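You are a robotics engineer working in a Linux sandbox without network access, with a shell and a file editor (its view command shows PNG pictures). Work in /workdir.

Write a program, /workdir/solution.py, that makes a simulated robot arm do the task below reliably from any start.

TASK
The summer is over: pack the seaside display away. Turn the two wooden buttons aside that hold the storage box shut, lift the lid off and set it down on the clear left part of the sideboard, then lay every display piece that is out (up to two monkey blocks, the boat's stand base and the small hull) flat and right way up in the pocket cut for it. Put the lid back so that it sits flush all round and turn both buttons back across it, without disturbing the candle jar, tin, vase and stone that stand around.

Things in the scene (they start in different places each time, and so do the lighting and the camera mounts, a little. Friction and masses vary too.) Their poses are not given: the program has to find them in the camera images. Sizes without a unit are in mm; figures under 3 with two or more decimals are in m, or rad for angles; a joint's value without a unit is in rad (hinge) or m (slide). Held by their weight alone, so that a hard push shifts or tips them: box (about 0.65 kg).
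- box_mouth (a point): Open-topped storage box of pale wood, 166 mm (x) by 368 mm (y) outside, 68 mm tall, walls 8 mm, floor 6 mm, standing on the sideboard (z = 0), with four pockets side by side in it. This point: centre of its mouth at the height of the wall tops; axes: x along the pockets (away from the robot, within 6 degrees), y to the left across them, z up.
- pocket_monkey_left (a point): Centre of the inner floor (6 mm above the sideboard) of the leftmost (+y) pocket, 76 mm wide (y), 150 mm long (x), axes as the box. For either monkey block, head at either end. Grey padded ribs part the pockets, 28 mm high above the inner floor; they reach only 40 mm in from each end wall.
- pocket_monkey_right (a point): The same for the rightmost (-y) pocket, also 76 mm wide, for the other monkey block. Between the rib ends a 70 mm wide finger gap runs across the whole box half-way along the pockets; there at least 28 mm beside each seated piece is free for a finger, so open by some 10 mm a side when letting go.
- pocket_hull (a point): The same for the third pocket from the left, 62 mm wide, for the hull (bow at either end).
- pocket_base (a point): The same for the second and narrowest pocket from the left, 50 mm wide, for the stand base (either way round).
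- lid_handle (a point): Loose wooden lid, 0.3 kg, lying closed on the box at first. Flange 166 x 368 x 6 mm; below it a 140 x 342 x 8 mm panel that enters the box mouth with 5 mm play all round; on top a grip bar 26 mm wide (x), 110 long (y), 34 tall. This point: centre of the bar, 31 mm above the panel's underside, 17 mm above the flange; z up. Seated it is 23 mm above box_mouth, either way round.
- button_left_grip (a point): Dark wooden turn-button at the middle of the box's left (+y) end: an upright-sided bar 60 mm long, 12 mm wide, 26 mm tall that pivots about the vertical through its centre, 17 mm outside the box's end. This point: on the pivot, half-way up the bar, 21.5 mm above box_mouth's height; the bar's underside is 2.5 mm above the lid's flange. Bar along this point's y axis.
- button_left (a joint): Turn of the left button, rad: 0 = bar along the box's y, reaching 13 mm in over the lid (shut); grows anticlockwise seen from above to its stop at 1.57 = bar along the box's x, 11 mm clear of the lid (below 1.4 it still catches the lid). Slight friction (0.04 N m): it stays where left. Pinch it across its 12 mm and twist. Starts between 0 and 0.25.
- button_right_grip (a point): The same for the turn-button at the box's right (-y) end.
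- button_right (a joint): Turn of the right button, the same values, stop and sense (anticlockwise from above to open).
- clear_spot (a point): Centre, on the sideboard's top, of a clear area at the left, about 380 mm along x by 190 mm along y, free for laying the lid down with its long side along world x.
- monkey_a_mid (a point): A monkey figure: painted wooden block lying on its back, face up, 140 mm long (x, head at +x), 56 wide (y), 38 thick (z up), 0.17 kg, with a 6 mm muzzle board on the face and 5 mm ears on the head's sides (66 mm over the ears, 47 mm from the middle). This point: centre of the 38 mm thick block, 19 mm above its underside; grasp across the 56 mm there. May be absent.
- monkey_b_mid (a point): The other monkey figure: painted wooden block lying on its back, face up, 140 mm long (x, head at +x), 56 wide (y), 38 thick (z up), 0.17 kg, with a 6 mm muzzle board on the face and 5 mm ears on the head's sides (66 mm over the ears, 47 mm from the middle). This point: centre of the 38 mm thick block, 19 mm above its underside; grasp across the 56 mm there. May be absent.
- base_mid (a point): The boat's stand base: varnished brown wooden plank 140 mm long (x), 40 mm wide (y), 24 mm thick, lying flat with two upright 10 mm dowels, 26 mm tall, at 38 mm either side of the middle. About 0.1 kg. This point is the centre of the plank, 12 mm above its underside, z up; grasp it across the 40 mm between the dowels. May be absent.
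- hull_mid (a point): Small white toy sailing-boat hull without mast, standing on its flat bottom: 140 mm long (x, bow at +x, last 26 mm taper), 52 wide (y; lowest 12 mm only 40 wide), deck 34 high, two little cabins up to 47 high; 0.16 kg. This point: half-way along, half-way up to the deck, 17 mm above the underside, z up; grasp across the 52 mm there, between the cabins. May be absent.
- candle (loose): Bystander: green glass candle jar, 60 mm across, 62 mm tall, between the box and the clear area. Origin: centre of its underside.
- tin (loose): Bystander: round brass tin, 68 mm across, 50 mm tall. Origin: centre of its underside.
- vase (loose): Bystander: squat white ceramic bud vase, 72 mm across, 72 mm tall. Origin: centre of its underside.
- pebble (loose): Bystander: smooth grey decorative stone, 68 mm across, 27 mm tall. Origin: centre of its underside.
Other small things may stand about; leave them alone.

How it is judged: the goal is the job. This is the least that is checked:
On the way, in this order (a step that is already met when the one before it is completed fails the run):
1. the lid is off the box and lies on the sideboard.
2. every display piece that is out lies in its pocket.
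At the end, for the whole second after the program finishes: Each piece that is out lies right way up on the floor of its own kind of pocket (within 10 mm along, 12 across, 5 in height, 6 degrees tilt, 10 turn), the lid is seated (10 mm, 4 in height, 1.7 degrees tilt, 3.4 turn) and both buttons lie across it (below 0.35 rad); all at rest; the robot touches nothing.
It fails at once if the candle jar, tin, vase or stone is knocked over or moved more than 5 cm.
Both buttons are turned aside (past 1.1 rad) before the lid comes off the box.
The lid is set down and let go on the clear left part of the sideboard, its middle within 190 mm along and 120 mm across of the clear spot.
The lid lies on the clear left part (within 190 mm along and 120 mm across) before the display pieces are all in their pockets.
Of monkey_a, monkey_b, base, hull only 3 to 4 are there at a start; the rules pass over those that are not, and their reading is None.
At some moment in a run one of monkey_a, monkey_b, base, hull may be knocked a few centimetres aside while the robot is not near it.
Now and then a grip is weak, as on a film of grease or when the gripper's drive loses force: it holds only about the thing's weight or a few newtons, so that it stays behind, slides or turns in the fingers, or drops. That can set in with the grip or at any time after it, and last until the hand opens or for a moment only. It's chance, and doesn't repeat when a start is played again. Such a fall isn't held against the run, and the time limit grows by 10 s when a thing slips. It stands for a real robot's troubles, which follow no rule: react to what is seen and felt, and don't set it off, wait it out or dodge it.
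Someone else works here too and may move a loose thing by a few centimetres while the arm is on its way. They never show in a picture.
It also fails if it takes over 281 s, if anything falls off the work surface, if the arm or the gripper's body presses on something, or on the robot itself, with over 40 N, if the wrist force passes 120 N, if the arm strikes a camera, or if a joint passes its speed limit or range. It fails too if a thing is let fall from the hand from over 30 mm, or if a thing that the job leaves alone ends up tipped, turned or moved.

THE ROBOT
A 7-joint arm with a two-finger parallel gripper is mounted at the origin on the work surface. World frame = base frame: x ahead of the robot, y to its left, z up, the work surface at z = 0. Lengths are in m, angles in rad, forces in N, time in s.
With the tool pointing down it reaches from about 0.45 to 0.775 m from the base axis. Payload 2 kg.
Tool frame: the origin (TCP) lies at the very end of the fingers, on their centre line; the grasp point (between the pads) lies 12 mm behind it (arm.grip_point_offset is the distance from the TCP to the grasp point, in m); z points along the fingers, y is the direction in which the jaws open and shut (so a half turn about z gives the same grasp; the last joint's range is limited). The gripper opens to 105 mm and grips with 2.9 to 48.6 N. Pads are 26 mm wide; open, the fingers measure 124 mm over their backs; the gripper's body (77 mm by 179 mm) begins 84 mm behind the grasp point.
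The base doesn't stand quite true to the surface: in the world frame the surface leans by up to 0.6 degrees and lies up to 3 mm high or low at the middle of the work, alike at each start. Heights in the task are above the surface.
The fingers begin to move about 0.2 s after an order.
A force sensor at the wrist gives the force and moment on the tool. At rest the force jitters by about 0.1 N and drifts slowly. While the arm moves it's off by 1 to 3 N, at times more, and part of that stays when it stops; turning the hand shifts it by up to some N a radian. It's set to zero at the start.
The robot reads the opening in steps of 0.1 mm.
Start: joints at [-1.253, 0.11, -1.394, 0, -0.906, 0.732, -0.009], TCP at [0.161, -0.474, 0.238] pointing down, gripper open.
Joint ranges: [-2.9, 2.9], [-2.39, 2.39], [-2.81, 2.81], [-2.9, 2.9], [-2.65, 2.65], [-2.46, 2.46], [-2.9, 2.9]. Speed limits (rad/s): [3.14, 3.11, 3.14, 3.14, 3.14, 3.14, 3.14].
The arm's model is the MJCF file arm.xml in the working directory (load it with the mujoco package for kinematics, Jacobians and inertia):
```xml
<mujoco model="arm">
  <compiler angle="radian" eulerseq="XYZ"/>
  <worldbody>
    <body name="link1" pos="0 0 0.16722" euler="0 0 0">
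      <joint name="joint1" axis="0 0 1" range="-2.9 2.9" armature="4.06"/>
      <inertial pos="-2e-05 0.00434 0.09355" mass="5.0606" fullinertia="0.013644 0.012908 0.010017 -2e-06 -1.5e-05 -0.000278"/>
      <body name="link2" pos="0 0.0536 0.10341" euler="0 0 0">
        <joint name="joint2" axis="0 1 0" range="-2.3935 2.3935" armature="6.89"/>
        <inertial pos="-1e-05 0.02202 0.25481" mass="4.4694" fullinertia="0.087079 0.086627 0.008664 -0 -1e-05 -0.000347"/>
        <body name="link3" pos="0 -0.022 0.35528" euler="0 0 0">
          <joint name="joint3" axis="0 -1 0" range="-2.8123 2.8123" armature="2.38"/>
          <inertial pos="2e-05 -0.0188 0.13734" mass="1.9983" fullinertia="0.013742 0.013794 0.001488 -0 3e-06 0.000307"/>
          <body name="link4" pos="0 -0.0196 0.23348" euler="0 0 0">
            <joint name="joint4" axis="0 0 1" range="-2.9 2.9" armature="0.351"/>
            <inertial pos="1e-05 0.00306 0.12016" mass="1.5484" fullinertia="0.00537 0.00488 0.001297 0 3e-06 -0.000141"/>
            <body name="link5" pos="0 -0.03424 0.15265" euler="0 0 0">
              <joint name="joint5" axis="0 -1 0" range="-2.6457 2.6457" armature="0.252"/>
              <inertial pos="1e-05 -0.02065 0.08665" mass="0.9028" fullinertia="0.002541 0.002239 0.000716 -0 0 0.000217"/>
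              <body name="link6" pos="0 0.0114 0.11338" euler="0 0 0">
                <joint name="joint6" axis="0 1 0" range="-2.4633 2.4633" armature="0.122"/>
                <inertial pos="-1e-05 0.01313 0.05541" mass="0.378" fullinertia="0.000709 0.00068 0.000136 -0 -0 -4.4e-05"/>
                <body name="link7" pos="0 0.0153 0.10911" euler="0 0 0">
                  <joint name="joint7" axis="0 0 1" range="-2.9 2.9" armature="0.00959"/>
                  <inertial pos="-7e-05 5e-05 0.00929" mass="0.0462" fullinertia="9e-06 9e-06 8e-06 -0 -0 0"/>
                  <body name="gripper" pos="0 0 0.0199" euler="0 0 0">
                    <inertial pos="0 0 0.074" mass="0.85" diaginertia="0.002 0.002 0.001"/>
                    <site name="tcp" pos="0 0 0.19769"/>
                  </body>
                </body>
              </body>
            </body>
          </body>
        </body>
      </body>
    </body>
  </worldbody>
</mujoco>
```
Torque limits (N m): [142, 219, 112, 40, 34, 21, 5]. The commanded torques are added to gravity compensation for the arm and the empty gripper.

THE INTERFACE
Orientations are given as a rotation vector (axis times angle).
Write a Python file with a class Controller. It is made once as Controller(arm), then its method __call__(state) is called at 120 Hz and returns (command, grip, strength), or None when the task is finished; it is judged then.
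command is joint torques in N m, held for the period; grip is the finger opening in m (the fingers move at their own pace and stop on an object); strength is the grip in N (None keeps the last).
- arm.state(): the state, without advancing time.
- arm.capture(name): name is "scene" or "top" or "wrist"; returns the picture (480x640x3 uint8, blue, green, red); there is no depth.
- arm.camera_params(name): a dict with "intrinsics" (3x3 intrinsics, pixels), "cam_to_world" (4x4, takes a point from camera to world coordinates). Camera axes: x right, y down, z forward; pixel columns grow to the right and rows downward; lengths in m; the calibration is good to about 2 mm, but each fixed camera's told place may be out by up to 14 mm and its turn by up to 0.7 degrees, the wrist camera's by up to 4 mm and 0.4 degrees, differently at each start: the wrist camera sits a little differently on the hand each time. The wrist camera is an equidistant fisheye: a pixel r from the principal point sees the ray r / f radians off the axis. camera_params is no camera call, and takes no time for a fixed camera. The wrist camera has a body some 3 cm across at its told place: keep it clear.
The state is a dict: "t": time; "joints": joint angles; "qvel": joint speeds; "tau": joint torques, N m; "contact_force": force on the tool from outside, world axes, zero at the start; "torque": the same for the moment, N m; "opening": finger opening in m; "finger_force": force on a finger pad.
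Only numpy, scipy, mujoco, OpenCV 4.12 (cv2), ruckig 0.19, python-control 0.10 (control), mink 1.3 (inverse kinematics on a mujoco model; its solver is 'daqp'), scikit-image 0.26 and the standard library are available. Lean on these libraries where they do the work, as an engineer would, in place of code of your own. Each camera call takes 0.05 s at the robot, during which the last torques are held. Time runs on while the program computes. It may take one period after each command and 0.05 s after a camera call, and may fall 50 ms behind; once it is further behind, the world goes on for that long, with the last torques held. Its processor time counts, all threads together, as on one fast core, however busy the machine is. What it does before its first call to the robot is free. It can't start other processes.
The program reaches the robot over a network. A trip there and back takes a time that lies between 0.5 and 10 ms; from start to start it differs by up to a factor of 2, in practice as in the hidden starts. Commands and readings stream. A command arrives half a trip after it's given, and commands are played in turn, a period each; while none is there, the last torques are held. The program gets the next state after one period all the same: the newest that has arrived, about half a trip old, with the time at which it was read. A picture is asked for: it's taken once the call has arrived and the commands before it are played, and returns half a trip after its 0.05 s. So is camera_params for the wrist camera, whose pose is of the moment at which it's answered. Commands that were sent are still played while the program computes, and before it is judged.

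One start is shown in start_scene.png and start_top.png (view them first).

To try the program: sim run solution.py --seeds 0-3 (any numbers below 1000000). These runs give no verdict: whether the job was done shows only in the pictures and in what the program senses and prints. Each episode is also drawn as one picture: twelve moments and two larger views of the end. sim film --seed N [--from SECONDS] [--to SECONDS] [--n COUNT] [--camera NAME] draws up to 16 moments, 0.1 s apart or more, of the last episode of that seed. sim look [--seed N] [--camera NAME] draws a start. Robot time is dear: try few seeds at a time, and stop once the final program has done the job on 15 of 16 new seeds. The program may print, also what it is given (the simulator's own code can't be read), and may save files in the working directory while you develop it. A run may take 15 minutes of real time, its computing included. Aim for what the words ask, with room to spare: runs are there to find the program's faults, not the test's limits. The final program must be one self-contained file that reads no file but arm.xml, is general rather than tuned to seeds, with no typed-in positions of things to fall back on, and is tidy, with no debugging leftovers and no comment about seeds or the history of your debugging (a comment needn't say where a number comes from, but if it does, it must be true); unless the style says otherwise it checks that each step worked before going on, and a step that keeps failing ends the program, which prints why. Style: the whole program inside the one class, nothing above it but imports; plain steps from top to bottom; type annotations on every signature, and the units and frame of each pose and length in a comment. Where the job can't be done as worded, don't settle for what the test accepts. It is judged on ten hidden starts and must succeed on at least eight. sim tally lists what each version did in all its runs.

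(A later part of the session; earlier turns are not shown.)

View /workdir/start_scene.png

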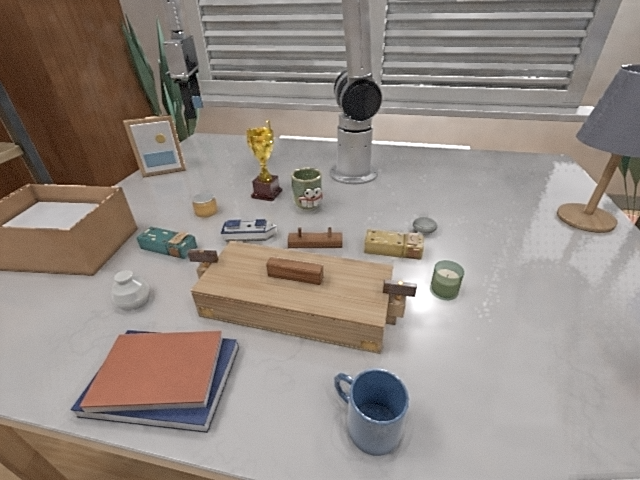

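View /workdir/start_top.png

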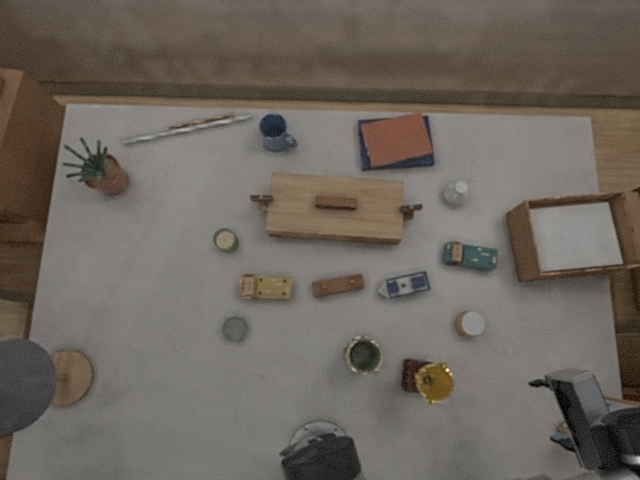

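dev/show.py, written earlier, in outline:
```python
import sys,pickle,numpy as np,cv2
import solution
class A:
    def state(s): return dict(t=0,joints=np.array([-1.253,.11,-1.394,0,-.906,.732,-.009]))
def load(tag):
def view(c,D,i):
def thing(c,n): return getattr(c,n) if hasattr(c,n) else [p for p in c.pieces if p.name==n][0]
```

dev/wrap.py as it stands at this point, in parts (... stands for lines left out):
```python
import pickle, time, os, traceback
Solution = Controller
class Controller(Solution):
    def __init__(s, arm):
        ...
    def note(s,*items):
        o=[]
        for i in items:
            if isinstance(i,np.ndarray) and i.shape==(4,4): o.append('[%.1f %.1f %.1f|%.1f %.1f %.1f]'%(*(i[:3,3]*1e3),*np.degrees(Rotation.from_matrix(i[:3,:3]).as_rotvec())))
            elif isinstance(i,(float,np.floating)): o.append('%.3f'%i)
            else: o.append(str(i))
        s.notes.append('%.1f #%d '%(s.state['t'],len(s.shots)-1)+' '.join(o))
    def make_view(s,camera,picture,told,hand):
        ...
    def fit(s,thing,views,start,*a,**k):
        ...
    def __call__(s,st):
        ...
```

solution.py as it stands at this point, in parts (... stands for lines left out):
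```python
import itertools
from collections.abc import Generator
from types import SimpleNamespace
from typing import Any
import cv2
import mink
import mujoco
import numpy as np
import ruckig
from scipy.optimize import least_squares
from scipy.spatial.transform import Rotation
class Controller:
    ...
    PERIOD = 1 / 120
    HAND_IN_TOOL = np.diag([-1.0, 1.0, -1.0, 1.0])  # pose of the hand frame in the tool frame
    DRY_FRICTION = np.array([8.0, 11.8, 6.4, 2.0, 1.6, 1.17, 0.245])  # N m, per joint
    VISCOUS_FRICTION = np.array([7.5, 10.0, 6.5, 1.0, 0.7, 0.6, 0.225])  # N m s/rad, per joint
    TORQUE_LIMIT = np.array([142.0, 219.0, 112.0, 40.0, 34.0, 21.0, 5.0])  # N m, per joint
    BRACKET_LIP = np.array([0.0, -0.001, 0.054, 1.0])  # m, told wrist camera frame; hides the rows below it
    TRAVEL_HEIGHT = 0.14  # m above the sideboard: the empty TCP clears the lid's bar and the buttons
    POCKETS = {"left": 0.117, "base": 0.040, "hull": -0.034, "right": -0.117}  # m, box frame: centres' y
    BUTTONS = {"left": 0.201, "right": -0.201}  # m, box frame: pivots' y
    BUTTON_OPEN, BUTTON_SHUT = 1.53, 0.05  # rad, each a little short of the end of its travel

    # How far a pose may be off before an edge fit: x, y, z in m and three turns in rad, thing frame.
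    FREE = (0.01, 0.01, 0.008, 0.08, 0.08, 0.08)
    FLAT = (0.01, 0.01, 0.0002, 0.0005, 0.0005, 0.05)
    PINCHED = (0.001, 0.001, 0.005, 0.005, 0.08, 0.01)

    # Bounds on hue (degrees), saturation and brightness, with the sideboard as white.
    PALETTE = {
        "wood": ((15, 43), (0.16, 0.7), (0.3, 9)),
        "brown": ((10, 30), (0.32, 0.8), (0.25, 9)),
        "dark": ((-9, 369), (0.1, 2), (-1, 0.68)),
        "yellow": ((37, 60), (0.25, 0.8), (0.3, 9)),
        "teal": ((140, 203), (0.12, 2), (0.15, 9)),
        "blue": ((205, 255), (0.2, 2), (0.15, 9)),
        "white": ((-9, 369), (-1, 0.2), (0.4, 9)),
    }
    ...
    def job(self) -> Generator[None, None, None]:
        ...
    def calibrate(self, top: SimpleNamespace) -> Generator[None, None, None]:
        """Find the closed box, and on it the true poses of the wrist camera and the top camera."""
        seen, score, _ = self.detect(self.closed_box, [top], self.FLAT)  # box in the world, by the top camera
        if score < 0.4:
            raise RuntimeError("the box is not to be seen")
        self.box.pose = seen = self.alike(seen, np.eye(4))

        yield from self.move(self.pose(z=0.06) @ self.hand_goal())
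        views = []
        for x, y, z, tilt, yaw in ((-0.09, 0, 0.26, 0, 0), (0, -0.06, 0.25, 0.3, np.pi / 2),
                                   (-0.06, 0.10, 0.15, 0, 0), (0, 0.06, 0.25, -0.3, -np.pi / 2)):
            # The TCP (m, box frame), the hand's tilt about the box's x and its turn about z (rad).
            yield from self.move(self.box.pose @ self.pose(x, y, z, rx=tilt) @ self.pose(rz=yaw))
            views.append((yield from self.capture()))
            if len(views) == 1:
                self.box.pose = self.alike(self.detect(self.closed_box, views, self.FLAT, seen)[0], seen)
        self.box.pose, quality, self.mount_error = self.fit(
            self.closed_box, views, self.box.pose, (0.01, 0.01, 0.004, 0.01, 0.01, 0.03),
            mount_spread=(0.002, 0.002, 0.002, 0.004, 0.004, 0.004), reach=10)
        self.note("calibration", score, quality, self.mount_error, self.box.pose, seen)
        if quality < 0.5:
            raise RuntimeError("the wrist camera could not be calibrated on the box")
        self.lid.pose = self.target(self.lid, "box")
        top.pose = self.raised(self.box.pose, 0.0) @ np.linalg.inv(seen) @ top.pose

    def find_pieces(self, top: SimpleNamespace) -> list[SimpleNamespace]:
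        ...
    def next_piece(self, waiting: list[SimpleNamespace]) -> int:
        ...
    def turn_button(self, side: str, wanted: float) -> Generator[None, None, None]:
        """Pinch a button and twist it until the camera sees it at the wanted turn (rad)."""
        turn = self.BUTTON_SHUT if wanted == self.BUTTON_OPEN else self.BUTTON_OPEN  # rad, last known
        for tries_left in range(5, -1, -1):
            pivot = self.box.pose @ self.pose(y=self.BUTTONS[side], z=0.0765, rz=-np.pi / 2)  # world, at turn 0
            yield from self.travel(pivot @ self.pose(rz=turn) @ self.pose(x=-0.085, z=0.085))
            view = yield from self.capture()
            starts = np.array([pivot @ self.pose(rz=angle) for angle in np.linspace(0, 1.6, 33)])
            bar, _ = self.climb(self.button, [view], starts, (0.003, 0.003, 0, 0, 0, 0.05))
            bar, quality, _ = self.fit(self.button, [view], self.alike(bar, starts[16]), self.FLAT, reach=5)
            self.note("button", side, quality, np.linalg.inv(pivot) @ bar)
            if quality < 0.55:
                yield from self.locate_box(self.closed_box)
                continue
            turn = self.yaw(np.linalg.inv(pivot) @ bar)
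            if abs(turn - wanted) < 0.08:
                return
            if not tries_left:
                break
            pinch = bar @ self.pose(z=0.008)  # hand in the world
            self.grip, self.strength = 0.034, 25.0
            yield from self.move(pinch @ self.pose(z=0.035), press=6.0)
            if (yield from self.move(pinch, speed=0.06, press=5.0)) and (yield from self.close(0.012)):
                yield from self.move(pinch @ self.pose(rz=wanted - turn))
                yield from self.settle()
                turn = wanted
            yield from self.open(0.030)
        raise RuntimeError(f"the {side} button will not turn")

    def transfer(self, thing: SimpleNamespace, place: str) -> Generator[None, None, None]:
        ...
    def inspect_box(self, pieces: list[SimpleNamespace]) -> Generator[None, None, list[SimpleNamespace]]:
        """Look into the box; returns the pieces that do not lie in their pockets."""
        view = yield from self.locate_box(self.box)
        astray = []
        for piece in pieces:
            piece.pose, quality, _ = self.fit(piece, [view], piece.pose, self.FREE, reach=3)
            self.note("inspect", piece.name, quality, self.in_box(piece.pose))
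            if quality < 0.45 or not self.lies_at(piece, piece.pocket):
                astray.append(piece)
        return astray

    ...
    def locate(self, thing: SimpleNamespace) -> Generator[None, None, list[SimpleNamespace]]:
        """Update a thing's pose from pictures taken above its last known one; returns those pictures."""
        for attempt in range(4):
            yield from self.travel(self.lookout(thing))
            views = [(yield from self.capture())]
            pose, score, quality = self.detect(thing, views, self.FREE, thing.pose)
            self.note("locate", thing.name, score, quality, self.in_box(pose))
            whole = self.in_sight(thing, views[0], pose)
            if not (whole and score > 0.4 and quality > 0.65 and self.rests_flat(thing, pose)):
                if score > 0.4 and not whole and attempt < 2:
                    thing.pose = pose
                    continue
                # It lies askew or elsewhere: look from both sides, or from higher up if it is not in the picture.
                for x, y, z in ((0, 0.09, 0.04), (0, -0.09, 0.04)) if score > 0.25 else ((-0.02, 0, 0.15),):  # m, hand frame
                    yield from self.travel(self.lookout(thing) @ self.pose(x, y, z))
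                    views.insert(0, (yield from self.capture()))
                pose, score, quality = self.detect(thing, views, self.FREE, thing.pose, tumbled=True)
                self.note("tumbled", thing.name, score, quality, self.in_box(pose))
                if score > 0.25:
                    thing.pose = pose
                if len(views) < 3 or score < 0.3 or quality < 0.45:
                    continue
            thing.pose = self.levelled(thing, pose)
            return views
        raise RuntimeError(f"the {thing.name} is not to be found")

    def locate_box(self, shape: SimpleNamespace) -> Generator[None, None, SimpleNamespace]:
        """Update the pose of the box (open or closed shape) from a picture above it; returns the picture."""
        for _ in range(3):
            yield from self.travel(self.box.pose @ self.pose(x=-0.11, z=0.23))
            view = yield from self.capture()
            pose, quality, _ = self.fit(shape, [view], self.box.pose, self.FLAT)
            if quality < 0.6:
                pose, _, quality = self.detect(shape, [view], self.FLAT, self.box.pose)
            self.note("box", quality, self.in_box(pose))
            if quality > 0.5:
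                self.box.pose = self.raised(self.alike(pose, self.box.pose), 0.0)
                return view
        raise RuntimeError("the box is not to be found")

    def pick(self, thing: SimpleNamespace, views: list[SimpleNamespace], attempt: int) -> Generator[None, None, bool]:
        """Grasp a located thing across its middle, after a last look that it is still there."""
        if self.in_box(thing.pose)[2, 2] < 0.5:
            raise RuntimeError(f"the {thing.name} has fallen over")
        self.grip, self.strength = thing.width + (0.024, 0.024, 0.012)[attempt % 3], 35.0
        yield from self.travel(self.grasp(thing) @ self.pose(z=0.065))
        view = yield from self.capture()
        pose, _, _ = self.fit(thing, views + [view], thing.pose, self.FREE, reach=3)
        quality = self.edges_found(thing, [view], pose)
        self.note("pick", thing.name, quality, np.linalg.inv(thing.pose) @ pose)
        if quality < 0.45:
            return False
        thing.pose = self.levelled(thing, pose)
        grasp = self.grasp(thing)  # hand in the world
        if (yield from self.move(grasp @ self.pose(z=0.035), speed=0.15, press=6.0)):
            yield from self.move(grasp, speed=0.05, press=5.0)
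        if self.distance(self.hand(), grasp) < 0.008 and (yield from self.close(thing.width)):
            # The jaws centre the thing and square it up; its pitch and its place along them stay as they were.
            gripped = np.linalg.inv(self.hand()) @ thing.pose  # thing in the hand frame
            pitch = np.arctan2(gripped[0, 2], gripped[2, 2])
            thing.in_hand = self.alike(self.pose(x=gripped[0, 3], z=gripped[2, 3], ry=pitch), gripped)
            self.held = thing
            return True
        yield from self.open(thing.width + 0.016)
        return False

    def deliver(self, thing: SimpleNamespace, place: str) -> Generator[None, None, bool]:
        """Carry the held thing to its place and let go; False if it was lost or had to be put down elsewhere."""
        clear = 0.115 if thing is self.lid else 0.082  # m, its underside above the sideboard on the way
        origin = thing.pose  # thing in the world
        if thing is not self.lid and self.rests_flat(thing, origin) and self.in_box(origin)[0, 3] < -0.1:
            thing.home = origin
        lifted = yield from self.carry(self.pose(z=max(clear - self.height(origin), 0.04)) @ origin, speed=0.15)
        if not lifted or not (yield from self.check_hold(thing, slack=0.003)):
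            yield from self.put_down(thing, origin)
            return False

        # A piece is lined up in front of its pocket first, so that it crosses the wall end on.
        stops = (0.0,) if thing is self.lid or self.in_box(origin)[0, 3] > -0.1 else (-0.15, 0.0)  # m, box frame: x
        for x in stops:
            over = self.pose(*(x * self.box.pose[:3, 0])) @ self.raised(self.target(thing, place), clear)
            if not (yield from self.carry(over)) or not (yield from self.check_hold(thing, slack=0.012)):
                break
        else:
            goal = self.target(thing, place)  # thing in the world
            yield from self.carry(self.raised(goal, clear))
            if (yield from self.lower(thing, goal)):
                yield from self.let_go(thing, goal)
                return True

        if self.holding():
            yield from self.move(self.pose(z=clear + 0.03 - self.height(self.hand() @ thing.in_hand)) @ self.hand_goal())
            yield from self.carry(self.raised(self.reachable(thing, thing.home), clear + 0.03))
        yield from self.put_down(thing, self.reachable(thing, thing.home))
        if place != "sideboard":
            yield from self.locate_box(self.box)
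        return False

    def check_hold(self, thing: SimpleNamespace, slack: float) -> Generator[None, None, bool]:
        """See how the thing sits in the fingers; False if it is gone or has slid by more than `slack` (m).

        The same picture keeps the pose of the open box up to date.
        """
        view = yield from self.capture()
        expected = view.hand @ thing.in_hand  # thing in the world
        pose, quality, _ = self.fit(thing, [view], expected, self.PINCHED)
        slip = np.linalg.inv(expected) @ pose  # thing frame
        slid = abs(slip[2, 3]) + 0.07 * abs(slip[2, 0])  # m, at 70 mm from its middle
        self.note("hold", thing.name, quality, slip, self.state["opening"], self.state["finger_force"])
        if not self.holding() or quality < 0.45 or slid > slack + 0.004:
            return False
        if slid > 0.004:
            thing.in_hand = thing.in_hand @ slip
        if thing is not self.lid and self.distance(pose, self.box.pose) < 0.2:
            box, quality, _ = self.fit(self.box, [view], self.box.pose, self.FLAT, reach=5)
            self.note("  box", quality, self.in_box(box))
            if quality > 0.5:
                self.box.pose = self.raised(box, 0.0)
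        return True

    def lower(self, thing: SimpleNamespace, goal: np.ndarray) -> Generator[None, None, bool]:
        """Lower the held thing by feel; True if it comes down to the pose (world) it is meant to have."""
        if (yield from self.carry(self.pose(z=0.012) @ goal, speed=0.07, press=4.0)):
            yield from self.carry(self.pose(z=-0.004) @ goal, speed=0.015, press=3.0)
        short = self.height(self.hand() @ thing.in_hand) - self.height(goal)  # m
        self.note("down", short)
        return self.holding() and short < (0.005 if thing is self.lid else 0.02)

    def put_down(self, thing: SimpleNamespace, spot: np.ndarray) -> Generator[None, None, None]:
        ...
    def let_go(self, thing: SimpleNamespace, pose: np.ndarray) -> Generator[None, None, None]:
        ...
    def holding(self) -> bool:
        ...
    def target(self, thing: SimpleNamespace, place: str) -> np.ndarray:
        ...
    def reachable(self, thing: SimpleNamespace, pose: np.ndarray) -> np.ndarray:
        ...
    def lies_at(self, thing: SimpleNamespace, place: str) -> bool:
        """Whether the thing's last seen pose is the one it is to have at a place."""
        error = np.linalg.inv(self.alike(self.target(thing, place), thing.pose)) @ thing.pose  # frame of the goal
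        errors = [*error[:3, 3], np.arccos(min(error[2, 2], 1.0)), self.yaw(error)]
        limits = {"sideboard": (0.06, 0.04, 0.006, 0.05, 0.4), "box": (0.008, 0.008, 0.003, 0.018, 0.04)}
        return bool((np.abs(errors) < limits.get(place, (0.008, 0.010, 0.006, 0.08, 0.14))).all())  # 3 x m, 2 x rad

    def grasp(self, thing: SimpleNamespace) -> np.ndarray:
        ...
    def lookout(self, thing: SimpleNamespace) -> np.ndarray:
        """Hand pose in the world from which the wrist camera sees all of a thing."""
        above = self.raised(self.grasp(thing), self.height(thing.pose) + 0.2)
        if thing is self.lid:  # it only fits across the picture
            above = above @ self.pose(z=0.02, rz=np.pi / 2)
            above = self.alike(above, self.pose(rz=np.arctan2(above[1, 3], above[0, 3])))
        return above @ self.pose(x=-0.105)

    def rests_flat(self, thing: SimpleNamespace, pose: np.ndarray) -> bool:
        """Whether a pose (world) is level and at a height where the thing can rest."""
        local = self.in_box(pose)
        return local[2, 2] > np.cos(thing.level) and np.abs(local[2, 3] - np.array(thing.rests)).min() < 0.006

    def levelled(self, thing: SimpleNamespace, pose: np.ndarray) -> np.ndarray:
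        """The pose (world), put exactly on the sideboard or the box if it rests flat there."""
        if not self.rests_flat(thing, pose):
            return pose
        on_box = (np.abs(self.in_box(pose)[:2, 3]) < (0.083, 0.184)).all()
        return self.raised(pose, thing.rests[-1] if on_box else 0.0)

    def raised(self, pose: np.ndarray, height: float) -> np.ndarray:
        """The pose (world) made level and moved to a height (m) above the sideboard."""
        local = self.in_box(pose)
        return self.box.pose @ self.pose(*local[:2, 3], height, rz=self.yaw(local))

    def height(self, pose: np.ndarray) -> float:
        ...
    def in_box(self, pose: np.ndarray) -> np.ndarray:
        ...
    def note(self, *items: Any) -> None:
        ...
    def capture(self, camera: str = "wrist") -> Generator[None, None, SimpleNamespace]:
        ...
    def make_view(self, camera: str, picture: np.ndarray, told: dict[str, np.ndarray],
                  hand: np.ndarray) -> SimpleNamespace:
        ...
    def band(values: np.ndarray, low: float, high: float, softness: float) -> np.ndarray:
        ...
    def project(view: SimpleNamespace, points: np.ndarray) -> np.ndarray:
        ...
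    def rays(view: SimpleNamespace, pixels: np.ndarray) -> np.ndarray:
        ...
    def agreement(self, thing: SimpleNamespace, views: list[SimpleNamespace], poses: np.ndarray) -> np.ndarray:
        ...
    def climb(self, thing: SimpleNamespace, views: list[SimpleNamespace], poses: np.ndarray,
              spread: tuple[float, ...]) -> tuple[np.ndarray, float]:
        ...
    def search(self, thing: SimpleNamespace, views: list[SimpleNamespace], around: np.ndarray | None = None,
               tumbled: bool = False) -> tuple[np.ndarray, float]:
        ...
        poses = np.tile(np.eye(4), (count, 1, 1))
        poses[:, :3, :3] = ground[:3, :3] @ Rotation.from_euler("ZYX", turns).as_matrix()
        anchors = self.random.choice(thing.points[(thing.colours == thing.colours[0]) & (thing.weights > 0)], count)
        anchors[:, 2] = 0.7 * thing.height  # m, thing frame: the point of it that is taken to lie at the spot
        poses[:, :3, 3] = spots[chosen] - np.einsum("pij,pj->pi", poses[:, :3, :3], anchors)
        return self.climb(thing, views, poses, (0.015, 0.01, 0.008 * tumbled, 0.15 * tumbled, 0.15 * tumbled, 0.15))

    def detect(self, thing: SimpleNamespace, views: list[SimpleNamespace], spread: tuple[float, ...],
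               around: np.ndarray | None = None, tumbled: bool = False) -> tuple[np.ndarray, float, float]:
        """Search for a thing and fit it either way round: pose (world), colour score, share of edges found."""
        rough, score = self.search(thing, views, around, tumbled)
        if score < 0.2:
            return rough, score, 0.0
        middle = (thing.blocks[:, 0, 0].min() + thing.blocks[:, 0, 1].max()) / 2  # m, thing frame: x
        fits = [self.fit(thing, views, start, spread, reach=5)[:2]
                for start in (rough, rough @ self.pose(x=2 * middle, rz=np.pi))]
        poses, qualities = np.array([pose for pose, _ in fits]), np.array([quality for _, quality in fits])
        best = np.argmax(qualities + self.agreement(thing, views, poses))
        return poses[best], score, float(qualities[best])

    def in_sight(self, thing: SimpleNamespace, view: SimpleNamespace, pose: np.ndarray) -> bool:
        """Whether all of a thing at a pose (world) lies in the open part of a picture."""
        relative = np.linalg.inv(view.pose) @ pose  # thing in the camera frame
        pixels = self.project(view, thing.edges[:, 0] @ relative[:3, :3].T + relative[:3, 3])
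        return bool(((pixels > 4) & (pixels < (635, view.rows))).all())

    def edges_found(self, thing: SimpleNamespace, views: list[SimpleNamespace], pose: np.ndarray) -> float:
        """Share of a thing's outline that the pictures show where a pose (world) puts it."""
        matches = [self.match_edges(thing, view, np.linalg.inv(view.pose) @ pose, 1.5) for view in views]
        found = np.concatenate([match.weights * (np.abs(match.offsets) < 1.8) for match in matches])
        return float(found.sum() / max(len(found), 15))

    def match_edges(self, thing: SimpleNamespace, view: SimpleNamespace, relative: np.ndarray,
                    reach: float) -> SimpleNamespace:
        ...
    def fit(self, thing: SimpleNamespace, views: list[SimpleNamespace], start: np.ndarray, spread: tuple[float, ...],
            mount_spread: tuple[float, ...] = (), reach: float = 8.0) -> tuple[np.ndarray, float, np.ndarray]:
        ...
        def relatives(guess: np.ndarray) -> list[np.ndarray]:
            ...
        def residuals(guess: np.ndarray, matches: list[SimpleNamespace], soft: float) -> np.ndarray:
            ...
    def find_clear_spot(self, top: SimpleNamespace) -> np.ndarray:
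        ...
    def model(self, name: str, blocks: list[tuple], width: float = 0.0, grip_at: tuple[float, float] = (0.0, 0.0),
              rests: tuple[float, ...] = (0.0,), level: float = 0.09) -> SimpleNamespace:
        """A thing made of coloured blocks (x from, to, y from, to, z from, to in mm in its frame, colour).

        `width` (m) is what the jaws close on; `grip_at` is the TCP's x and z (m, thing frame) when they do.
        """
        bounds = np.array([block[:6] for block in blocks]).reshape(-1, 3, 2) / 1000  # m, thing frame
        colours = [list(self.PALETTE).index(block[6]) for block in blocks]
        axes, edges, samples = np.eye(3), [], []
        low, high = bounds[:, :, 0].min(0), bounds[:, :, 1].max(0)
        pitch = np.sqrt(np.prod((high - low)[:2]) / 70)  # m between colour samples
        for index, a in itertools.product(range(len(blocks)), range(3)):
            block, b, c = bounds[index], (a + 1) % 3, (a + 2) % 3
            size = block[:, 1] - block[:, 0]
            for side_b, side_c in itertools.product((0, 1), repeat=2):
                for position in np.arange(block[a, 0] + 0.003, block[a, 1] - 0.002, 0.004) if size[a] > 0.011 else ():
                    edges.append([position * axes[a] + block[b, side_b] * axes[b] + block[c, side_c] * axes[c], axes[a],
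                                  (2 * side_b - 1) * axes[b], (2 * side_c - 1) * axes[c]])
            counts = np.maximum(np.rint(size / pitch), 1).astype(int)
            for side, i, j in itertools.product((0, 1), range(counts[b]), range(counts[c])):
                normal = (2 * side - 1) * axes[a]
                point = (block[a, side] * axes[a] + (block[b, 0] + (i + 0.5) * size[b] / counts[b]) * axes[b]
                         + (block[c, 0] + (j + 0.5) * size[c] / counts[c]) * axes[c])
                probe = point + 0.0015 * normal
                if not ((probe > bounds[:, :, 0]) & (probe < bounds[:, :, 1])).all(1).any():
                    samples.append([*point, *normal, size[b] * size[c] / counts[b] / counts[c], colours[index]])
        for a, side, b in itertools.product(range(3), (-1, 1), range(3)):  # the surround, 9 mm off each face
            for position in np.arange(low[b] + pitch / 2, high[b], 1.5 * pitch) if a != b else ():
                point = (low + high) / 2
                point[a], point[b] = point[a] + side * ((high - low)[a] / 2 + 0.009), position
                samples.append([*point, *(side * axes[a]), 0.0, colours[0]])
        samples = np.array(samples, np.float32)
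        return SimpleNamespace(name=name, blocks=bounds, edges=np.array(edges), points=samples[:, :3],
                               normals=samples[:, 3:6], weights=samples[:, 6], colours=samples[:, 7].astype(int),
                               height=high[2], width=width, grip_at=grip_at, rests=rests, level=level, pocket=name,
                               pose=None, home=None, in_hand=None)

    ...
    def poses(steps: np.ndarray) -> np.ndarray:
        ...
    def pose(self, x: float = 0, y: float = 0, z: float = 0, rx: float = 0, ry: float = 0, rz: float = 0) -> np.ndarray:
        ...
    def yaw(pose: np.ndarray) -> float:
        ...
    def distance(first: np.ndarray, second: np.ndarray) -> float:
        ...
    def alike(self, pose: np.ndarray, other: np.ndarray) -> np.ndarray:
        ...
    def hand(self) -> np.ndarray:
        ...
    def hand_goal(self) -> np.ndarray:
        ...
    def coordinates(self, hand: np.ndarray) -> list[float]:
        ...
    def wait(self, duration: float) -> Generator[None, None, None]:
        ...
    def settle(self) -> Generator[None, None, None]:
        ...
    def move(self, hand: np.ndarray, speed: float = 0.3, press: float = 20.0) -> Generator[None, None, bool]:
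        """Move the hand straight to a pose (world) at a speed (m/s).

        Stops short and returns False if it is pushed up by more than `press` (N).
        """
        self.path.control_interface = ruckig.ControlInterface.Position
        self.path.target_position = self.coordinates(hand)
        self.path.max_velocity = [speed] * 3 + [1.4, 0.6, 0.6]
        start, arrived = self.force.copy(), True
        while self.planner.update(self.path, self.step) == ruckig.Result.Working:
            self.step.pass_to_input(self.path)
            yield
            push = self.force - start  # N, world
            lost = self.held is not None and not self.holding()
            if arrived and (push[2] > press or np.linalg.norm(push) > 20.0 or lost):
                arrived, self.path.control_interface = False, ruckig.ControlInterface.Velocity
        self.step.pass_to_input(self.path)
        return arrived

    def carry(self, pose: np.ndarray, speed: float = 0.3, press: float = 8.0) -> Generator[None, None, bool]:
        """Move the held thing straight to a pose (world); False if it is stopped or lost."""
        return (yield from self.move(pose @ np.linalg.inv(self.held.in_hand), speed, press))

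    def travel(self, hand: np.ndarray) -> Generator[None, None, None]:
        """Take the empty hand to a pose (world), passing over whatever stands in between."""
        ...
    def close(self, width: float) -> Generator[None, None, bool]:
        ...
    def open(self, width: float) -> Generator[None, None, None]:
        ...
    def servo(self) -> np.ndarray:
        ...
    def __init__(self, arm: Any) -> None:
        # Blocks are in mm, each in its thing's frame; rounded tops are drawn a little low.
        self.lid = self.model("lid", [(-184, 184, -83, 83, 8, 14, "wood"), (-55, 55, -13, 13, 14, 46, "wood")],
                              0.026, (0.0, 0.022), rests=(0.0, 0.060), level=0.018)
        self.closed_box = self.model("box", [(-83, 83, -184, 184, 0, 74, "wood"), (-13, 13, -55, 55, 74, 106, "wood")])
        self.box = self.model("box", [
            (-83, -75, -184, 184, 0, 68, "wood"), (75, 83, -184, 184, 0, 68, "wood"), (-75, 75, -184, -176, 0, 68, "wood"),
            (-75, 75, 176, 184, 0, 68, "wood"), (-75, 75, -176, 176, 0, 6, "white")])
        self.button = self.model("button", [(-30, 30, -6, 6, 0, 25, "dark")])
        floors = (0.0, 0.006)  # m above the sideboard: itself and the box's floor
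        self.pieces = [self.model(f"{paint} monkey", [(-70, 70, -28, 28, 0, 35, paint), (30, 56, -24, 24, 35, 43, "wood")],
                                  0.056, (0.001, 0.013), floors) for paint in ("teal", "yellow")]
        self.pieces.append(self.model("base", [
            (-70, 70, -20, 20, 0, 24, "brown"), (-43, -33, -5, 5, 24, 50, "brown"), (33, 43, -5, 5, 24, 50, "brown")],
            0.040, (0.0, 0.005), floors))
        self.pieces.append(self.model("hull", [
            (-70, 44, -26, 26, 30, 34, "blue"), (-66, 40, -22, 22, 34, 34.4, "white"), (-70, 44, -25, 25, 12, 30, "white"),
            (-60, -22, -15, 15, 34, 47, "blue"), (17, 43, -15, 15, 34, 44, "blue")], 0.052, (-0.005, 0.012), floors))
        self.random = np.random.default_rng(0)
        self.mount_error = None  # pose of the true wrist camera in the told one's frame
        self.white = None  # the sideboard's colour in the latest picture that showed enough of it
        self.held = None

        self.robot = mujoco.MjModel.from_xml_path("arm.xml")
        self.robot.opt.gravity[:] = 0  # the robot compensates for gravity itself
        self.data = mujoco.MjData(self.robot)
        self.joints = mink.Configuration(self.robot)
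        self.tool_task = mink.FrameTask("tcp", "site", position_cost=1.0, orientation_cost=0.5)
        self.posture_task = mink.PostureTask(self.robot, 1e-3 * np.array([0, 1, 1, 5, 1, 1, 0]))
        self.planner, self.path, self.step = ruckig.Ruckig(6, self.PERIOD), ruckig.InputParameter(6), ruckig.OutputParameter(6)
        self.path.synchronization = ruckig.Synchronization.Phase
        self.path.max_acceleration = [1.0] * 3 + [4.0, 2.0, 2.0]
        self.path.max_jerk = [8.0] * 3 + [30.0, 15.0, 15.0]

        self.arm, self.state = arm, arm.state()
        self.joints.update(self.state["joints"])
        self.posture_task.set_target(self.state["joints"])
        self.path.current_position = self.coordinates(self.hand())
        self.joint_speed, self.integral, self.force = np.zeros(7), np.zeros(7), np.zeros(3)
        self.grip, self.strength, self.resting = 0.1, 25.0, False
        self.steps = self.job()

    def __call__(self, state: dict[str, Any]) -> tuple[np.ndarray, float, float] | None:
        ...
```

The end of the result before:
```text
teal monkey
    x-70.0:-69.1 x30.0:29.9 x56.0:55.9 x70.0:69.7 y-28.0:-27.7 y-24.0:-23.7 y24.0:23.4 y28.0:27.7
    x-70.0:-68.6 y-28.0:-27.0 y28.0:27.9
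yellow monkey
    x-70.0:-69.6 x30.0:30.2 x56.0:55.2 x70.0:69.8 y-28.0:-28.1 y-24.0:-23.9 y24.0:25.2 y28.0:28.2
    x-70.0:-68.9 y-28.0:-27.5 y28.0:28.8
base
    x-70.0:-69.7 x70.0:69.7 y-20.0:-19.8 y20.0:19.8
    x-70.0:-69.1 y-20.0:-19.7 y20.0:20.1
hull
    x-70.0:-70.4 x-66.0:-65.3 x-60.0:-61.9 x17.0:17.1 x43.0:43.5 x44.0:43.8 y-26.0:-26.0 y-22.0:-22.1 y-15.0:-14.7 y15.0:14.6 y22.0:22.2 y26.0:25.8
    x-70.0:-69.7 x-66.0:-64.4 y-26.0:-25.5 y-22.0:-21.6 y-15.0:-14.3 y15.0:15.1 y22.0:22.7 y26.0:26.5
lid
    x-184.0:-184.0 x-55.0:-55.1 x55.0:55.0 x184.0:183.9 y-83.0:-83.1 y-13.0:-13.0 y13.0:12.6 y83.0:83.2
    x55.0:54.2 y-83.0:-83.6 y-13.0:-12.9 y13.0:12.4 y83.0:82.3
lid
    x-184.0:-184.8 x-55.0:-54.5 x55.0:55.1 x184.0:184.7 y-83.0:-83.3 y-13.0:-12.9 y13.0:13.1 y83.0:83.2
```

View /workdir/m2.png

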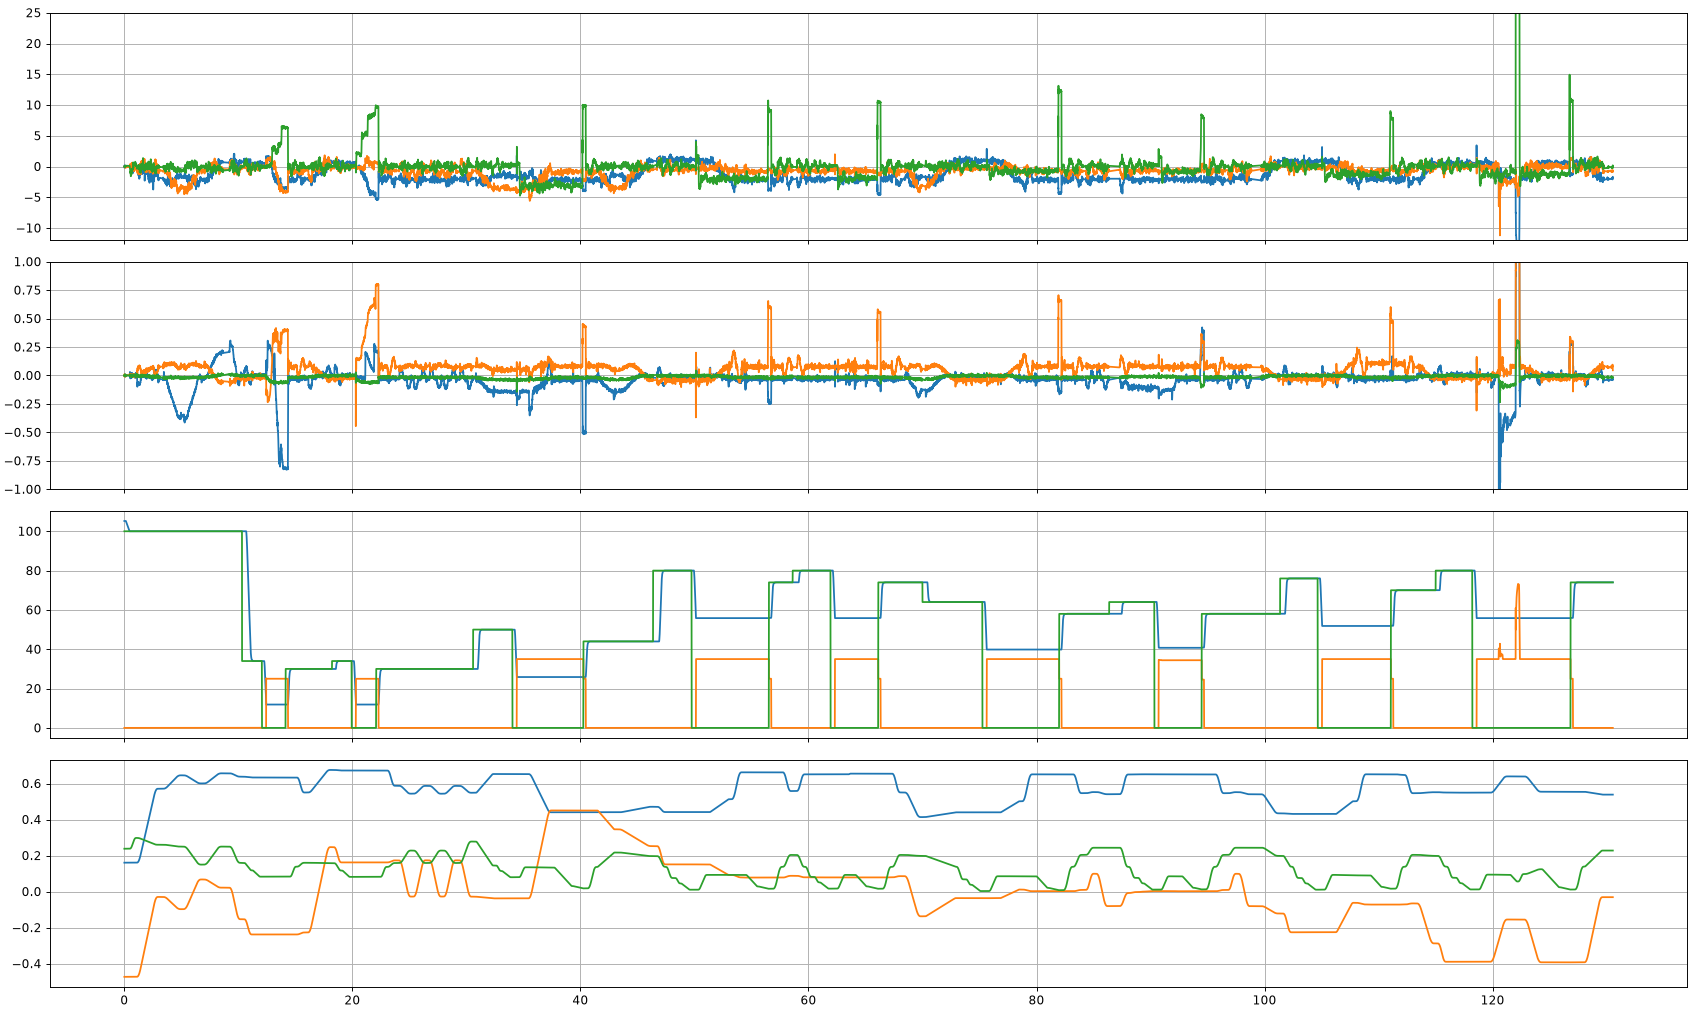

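```bash
cd /workdir; cat > dev/ed.py <<'E'
s=open('solution.py').read()
def between(a,b,new):
    global s
    i=s.index(a); j=s.index(b,i); s=s[:i]+new+s[j:]
def rep(a,b):
    global s
    assert s.count(a)==1,(a,s.count(a)); s=s.replace(a,b)
def save(): open('solution.py','w').write(s)
E
cat > dev/edit2.py <<'E'
from ed import *
between('            pivot = self.box.pose @ self.pose(y=self.BUTTONS','            self.note("button"','''            mount = self.pose(y=self.BUTTONS[side], z=0.0765, rz=-np.pi / 2)  # the button at turn 0, box frame
            yield from self.travel(self.box.pose @ mount @ self.pose(rz=turn) @ self.pose(x=-0.085, z=0.085))
            view = yield from self.capture()
            self.follow_box(self.closed_box, [view])
            pivot = self.box.pose @ mount  # world
            starts = np.array([pivot @ self.pose(rz=angle) for angle in np.linspace(0, 1.6, 17)])
            likely = np.argsort(-self.agreement(self.button, [view], starts))[:3]
            fits = [self.fit(self.button, [view], start, (0.002, 0.002, *self.FLAT[2:]), reach=5) for start in starts[likely]]
            bar, quality, _ = fits[np.argmax([quality for _, quality, _ in fits])]
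''')
rep('''self.fit(piece, [view], piece.pose, self.FREE, reach=3)''','''self.fit(piece, [view], self.target(piece, piece.pocket), self.FLAT)''')
rep('''            piece.pose, quality, _ = self.fit(piece, [view], self.target(piece, piece.pocket), self.FLAT)
''','''            start = self.alike(self.target(piece, piece.pocket), piece.pose)  # world
            piece.pose, quality, _ = self.fit(piece, [view], start, self.FLAT, reach=5)
''')
between('        """Update a thing\'s pose from pictures','    def locate_box','''        """Update a thing's pose from two pictures taken above its last known one; returns those pictures."""
        for attempt in range(5):
            lookout = self.lookout(thing)  # hand in the world
            yield from self.travel(lookout)
            views = [(yield from self.capture())]
            pose, score = self.search(thing, views, thing.pose)
            self.note("locate", thing.name, score, self.in_box(pose))
            if score < 0.25:
                yield from self.travel(lookout @ self.pose(x=-0.02, z=0.15))
                pose, score = self.search(thing, [(yield from self.capture())], thing.pose, tumbled=True)
                self.note("wide", thing.name, score, self.in_box(pose))
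                if score > 0.2:
                    thing.pose = self.raised(pose, 0.0)
                continue
            if attempt < 3 and not self.in_sight(thing, views[0], pose):
                thing.pose = pose
                continue

            inward = np.sign((np.linalg.inv(lookout) @ self.box.pose)[1, 3])
            yield from self.travel(lookout @ self.pose(y=0.09 * inward))
            views.append((yield from self.capture()))
            if thing is not self.lid and self.over_box(pose) and not self.follow_box(self.box, views):
                yield from self.locate_box(self.box)
            flat, flat_quality = self.refine(thing, views, self.levelled(thing, pose), self.FLAT)
            _, free_quality, _ = self.fit(thing, views, flat, self.FREE, reach=5)
            self.note("  flat", flat_quality, free_quality, self.in_box(flat), self.in_box(_ if False else flat))
            thing.pose, thing.flat = flat, flat_quality > max(0.6, free_quality - 0.1)
            if thing.flat:
                return views

            # It lies askew: look from the other side too and let it take any pose.
            yield from self.travel(lookout @ self.pose(y=-0.07 * inward, z=0.04))
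            views.append((yield from self.capture()))
            pose, score = self.search(thing, views, thing.pose, tumbled=True)
            pose, quality = self.refine(thing, views, pose, self.FREE)
            self.note("  tumbled", score, quality, self.in_box(pose))
            if score > 0.3 and quality > 0.45:
                thing.flat = quality < flat_quality + 0.05
                thing.pose = flat if thing.flat else pose
                return views
        raise RuntimeError(f"the {thing.name} is not to be found")

''')
rep(", self.in_box(_ if False else flat))",")")
between('            pose, quality, _ = self.fit(shape, [view], self.box.pose, self.FLAT)','    def pick(','''            if self.follow_box(shape, [view]):
                return view
            pose, quality = self.refine(shape, [view], self.search(shape, [view], self.box.pose)[0], self.FLAT)
            self.note("box search", quality, self.in_box(pose))
            if quality > 0.4:
                self.box.pose = self.raised(self.alike(pose, self.box.pose), 0.0)
        raise RuntimeError("the box is not to be found")

    def follow_box(self, shape: SimpleNamespace, views: list[SimpleNamespace]) -> bool:
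        """Update the pose of the box (open or closed shape) from pictures; False if it is not where it was."""
        pose, quality, _ = self.fit(shape, views, self.box.pose, self.FLAT)
        self.note("  box", quality, self.in_box(pose))
        if quality > 0.5:
            self.box.pose = self.raised(pose, 0.0)
        return quality > 0.5

''')
rep("thing.pose, self.FREE, reach=3)\n        quality = self.edges_found","thing.pose, self.FLAT if thing.flat else self.FREE, reach=5)\n        quality = self.edges_found")
rep("        thing.pose = self.levelled(thing, pose)\n        grasp =","        thing.pose = pose\n        grasp =")
rep("speed=0.15, press=6.0)):\n            yield from self.move(grasp, speed=0.05","speed=0.08, press=6.0)):\n            yield from self.move(grasp, speed=0.04")
between('        clear = 0.115 if thing is self.lid','    def check_hold','''        origin = thing.pose  # thing in the world
        x, y = self.in_box(origin)[:2, 3]  # m, box frame
        from_front = thing is not self.lid and (x < -0.12 or (x < 0.05 and abs(y) > 0.29))
        clear = 0.082 if from_front else 0.115  # m, its underside on the way: over the walls, or the buttons too
        if from_front and thing.flat:
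            thing.home = origin
        lifted = yield from self.carry(self.pose(z=max(clear - self.height(origin), 0.05)) @ origin, speed=0.15)
        if not lifted or not (yield from self.check_hold(thing, slack=0.003)):
            yield from self.put_down(thing, origin)
            return False

        # A piece goes round the buttons and is lined up before its pocket, so that it crosses the wall end on.
        going = True
        if from_front and x > -0.14:
            going = yield from self.carry(self.along_box(self.raised(origin, clear), -0.14 - x))
        for ahead in (-0.15, 0.0) if from_front else (0.0,):  # m, box frame: x
            over = self.along_box(self.raised(self.target(thing, place), clear), ahead)  # thing in the world
            going = going and (yield from self.carry(over)) and (yield from self.check_hold(thing, slack=0.008))
        if going and (thing is self.lid or self.follow_box(self.box, [self.latest])):
            goal = self.target(thing, place)  # thing in the world
            yield from self.carry(self.raised(goal, clear))
            if (yield from self.lower(thing, goal)):
                yield from self.let_go(thing, goal)
                return True

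        if self.holding():
            yield from self.move(self.pose(z=0.15 - self.height(self.hand() @ thing.in_hand)) @ self.hand_goal())
            yield from self.carry(self.raised(self.reachable(thing, thing.home), 0.15))
        yield from self.put_down(thing, self.reachable(thing, thing.home))
        if place != "sideboard":
            yield from self.locate_box(self.box)
        return False

''')
between('''        """See how the thing sits''','    def lower(','''        """See how the thing sits in the fingers; False if it is gone or has slid by more than `slack` (m)."""
        view = self.latest = yield from self.capture()
        expected = view.hand @ thing.in_hand  # thing in the world
        along = 0.0003 if thing is self.lid else 0.003  # m: the lid's ends are out of sight
        pose, quality, _ = self.fit(thing, [view], expected, (along, 0.001, 0.005, 0.005, 0.05, 0.01))
        slip = np.linalg.inv(expected) @ pose  # thing frame
        slid = max(abs(slip[0, 3]), abs(slip[2, 3]), 0.07 * abs(slip[2, 0]))  # m, the pitch taken at 70 mm
        self.note("hold", thing.name, quality, slip, self.state["opening"], self.state["finger_force"])
        if not self.holding() or quality < 0.45 or slid > slack + 0.003:
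            return False
        if slid > 0.003:
            thing.in_hand = thing.in_hand @ slip
        return True

''')
rep("speed=0.07, press=4.0","speed=0.05, press=4.0")
rep("    PINCHED = (0.001, 0.001, 0.005, 0.005, 0.08, 0.01)\n","")
between('    def rests_flat(','    def raised(','''    def over_box(self, pose: np.ndarray) -> bool:
        """Whether a pose's (world) origin is within the box's outline."""
        return bool((np.abs(self.in_box(pose)[:2, 3]) < (0.083, 0.184)).all())

    def levelled(self, thing: SimpleNamespace, pose: np.ndarray) -> np.ndarray:
        """The pose (world) that a thing has there if it rests flat, on the sideboard or in the box."""
        return self.raised(pose, thing.rests[-1] if self.over_box(pose) else 0.0)

    def along_box(self, pose: np.ndarray, shift: float) -> np.ndarray:
        """The pose (world) shifted along the box's x (m)."""
        return self.pose(*(shift * self.box.pose[:3, 0])) @ pose

''')
between('    def detect(','    def in_sight','''    def refine(self, thing: SimpleNamespace, views: list[SimpleNamespace], rough: np.ndarray,
               spread: tuple[float, ...]) -> tuple[np.ndarray, float]:
        """Fit a rough pose (world) either way round; returns the better pose and the share of edges found."""
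        middle = (thing.blocks[:, 0, 0].min() + thing.blocks[:, 0, 1].max()) / 2  # m, thing frame: x
        fits = [self.fit(thing, views, start, spread) for start in (rough, rough @ self.pose(x=2 * middle, rz=np.pi))]
        poses, qualities = np.array([fit[0] for fit in fits]), np.array([fit[1] for fit in fits])
        best = np.argmax(qualities + self.agreement(thing, views, poses))
        return poses[best], float(qualities[best])

''')
rep("        seen, score, _ = self.detect(self.closed_box, [top], self.FLAT)  # box in the world, by the top camera\n        if score < 0.4:","        seen, score = self.search(self.closed_box, [top])  # box in the world, by the top camera\n        if score < 0.3:")
rep("self.box.pose = seen = self.alike(seen, np.eye(4))","self.box.pose = seen = self.alike(self.refine(self.closed_box, [top], seen, self.FLAT)[0], np.eye(4))")
rep("                self.box.pose = self.alike(self.detect(self.closed_box, views, self.FLAT, seen)[0], seen)","                rough, _ = self.search(self.closed_box, views, seen)\n                self.box.pose = self.alike(self.refine(self.closed_box, views, rough, self.FLAT)[0], seen)")
rep("match.weights * (np.abs(match.offsets) < 1.8)","match.weights * np.clip(2.2 - np.abs(match.offsets), 0, 1)")
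rep(", level: float = 0.09","")
rep("level=level, ","")
rep("pose=None, home","pose=None, flat=True, home")
rep(", level=0.018","")
rep("(-70, 70, -28, 28, 0, 35, paint)","(-69.3, 69.7, -27.8, 27.8, 0, 35, paint)")
rep('(-60, -22, -15, 15, 34, 47, "blue"), (17, 43, -15, 15, 34, 44, "blue")','(-58, -22, -15, 15, 45, 47, "blue"), (17, 43, -15, 15, 42, 44, "blue")')
rep('(-70, 44, -26, 26, 30, 34, "blue"), (-66, 40, -22, 22, 34, 34.4, "white"), (-70, 44, -25, 25, 12, 30, "white")','(-70, 44, -26, 26, 31, 34, "blue"), (-65.5, 40, -22, 22, 34, 34.4, "white"), (-70, 44, -25, 25, 12, 31, "white")')
between('        self.path.control_interface = ruckig.ControlInterface.Position','    def carry','''        self.path.control_interface = ruckig.ControlInterface.Position
        self.path.target_position = self.coordinates(hand)
        self.path.max_velocity = [speed] * 3 + [1.4, 0.6, 0.6]
        self.path.max_acceleration = [1.0] * 3 + [4.0, 2.0, 2.0]
        self.path.max_jerk = [8.0] * 3 + [30.0, 15.0, 15.0]
        start, arrived = self.force.copy(), True
        while self.planner.update(self.path, self.step) == ruckig.Result.Working:
            self.step.pass_to_input(self.path)
            yield
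            push = self.force - start  # N, world
            lost = self.held is not None and not self.holding()
            if arrived and (push[2] > press or np.linalg.norm(push) > max(press, 10.0) or lost):
                self.note("STOP", push, lost)
                arrived, self.path.control_interface = False, ruckig.ControlInterface.Velocity
                self.path.max_acceleration = [3.0] * 3 + [10.0, 5.0, 5.0]
                self.path.max_jerk = [200.0] * 6
        self.step.pass_to_input(self.path)
        return arrived

''')
rep('''        self.path.max_acceleration = [1.0] * 3 + [4.0, 2.0, 2.0]
        self.path.max_jerk = [8.0] * 3 + [30.0, 15.0, 15.0]

        self.arm''','''
        self.arm''')
rep("        return bool((np.abs(errors)","        return thing.flat and bool((np.abs(errors)")
save()
E
python dev/edit2.py; cat > dev/t5.py <<'E'
import sys,time; sys.path.insert(0,'dev')
from show import *
np.set_printoptions(precision=2,suppress=True,linewidth=170)
D,c=load('949_979'); view(c,D,0)
def f(P): return '[%.1f %.1f %.1f|%.1f %.1f %.1f]'%(*(P[:3,3]*1e3),*np.degrees(solution.Rotation.from_matrix(P[:3,:3]).as_euler('ZYX')))
for i in (52,53,23,47):
    v=view(c,D,i); c.box.pose=D['shots'][i]['box']
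    for k in range(4):
        t=time.process_time(); P,sc=c.search(c.box,[v],c.box.pose); P2,q=c.refine(c.box,[v],P,c.FLAT); print(i,f(c.in_box(P)),round(sc,2),f(c.in_box(P2)),round(q,2),round(time.process_time()-t,2))
c.lid.pose=c.box.pose@c.pose(-.25,.46)
for idx in ((33,34,35),(39,40,41)):
    V=[view(c,D,i) for i in idx]; th=thing(c,'base'); P,sc=c.search(th,V[:1],c.box.pose)
    for vs in (V[:2],V[::2]):
        F,q=c.refine(th,vs,c.levelled(th,P),c.FLAT); G,q2,_=c.fit(th,vs,F,c.FREE,reach=5); print(f(c.in_box(F)),q,f(c.in_box(G)),q2)
    for k in range(3):
        t=time.process_time(); P,sc=c.search(th,V,c.box.pose,True); P2,q=c.refine(th,V,P,c.FREE); print(f(c.in_box(P)),round(sc,2),f(c.in_box(P2)),round(q,2),round(time.process_time()-t,2))
E
python dev/t5.py
```

```text
52 [-51.2 -120.8 -0.1|2.4 0.0 0.0] 0.74 [-47.1 -122.2 -0.1|-174.9 0.0 0.0] 0.13 1.82
52 [-53.1 -119.6 0.2|2.3 0.0 0.0] 0.74 [-47.4 -122.1 0.2|5.2 -0.0 -0.0] 0.13 0.43
52 [-61.0 -140.3 0.1|175.7 0.0 0.0] 0.72 [-58.7 -138.9 0.1|176.9 0.0 -0.0] 0.08 0.44
52 [-50.7 -125.1 0.0|2.5 0.0 0.0] 0.73 [-47.1 -122.1 0.1|-174.9 0.0 0.0] 0.13 0.59
53 [-53.9 -140.4 -0.1|1.9 0.0 0.0] 0.73 [-47.5 -140.3 -0.1|4.8 -0.0 0.0] 0.1 1.41
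53 [-51.5 -121.4 0.1|-177.5 0.0 0.0] 0.74 [-48.5 -122.4 0.1|5.6 -0.0 0.0] 0.14 0.48
53 [-53.6 -143.4 -0.1|-178.4 0.0 0.0] 0.73 [-47.6 -140.3 -0.2|4.8 -0.0 0.0] 0.1 0.41
53 [-51.6 -120.2 0.1|-177.6 0.0 0.0] 0.74 [-48.7 -122.4 0.0|-174.5 0.0 -0.0] 0.13 0.43
23 [96.8 390.1 0.6|167.9 0.0 0.0] 0.7 [106.1 383.9 0.6|172.8 -0.0 0.0] 0.11 0.6
23 [46.2 363.3 0.5|-1.0 0.0 0.0] 0.69 [54.7 361.6 0.5|-1.8 -0.0 -0.0] 0.13 0.69
23 [-52.5 6.2 -0.4|-0.0 0.0 -0.0] 0.69 [-45.7 -0.6 -0.3|2.3 -0.0 -0.0] 0.33 0.56
23 [97.5 390.2 0.7|-11.3 0.0 0.0] 0.69 [106.2 383.9 0.7|172.9 -0.0 0.0] 0.11 0.44
47 [-47.0 -124.4 0.1|-1.0 0.0 0.0] 0.66 [-47.9 -131.4 0.1|-2.5 -0.0 -0.0] 0.15 0.39
47 [-46.0 -210.9 -0.3|0.0 0.0 0.0] 0.64 [-47.0 -211.9 -0.3|-1.5 -0.0 0.0] 0.1 0.35
47 [-46.3 -121.7 -0.7|179.6 0.0 0.0] 0.62 [-44.9 -112.9 -0.7|179.2 0.0 -0.0] 0.17 0.36
47 [104.4 -299.4 -0.5|-161.7 0.0 0.0] 0.62 [118.2 -293.7 -0.5|-157.4 -0.0 0.0] 0.09 0.36
[-1.9 40.2 6.1|179.9 0.0 -0.0] 0.9719688216787439 [-1.6 40.8 9.2|180.0 0.8 -0.6] 0.9902139549165271
[-2.0 41.2 6.1|180.0 0.0 -0.0] 0.9124121464749492 [-2.3 41.3 9.5|180.0 -1.0 -2.5] 0.9880824871104299
[8.3 41.9 15.3|-179.9 12.2 -2.8] 0.88 [-1.8 41.3 9.1|179.7 0.8 -2.3] 0.99 4.61
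[7.0 41.1 17.1|180.0 8.6 -1.8] 0.87 [-1.8 41.3 9.1|179.7 0.6 -2.2] 0.99 0.91
[7.0 41.5 14.4|0.1 -8.1 1.3] 0.85 [-1.8 41.3 9.1|179.7 0.6 -2.2] 0.99 3.66
[-2.0 39.7 6.1|0.3 -0.0 -0.0] 0.9622521565490684 [-3.3 40.3 12.2|0.5 4.9 0.7] 0.9557332159136912
[-2.2 40.7 6.1|0.4 -0.0 0.0] 0.9337616380616653 [-2.5 40.9 8.9|0.4 0.7 2.4] 0.9759453024317781
[5.0 43.7 20.1|-179.8 2.5 -5.4] 0.86 [-2.1 41.7 8.5|-179.8 0.4 -5.4] 0.97 1.18
[7.6 38.2 24.1|179.0 13.3 1.7] 0.84 [-2.1 40.7 8.7|-179.7 0.6 -1.5] 0.98 1.96
[1.0 40.4 27.8|179.7 -28.7 -179.7] 0.85 [-1.5 39.9 35.2|-179.4 -4.3 178.9] 0.95 1.34
```

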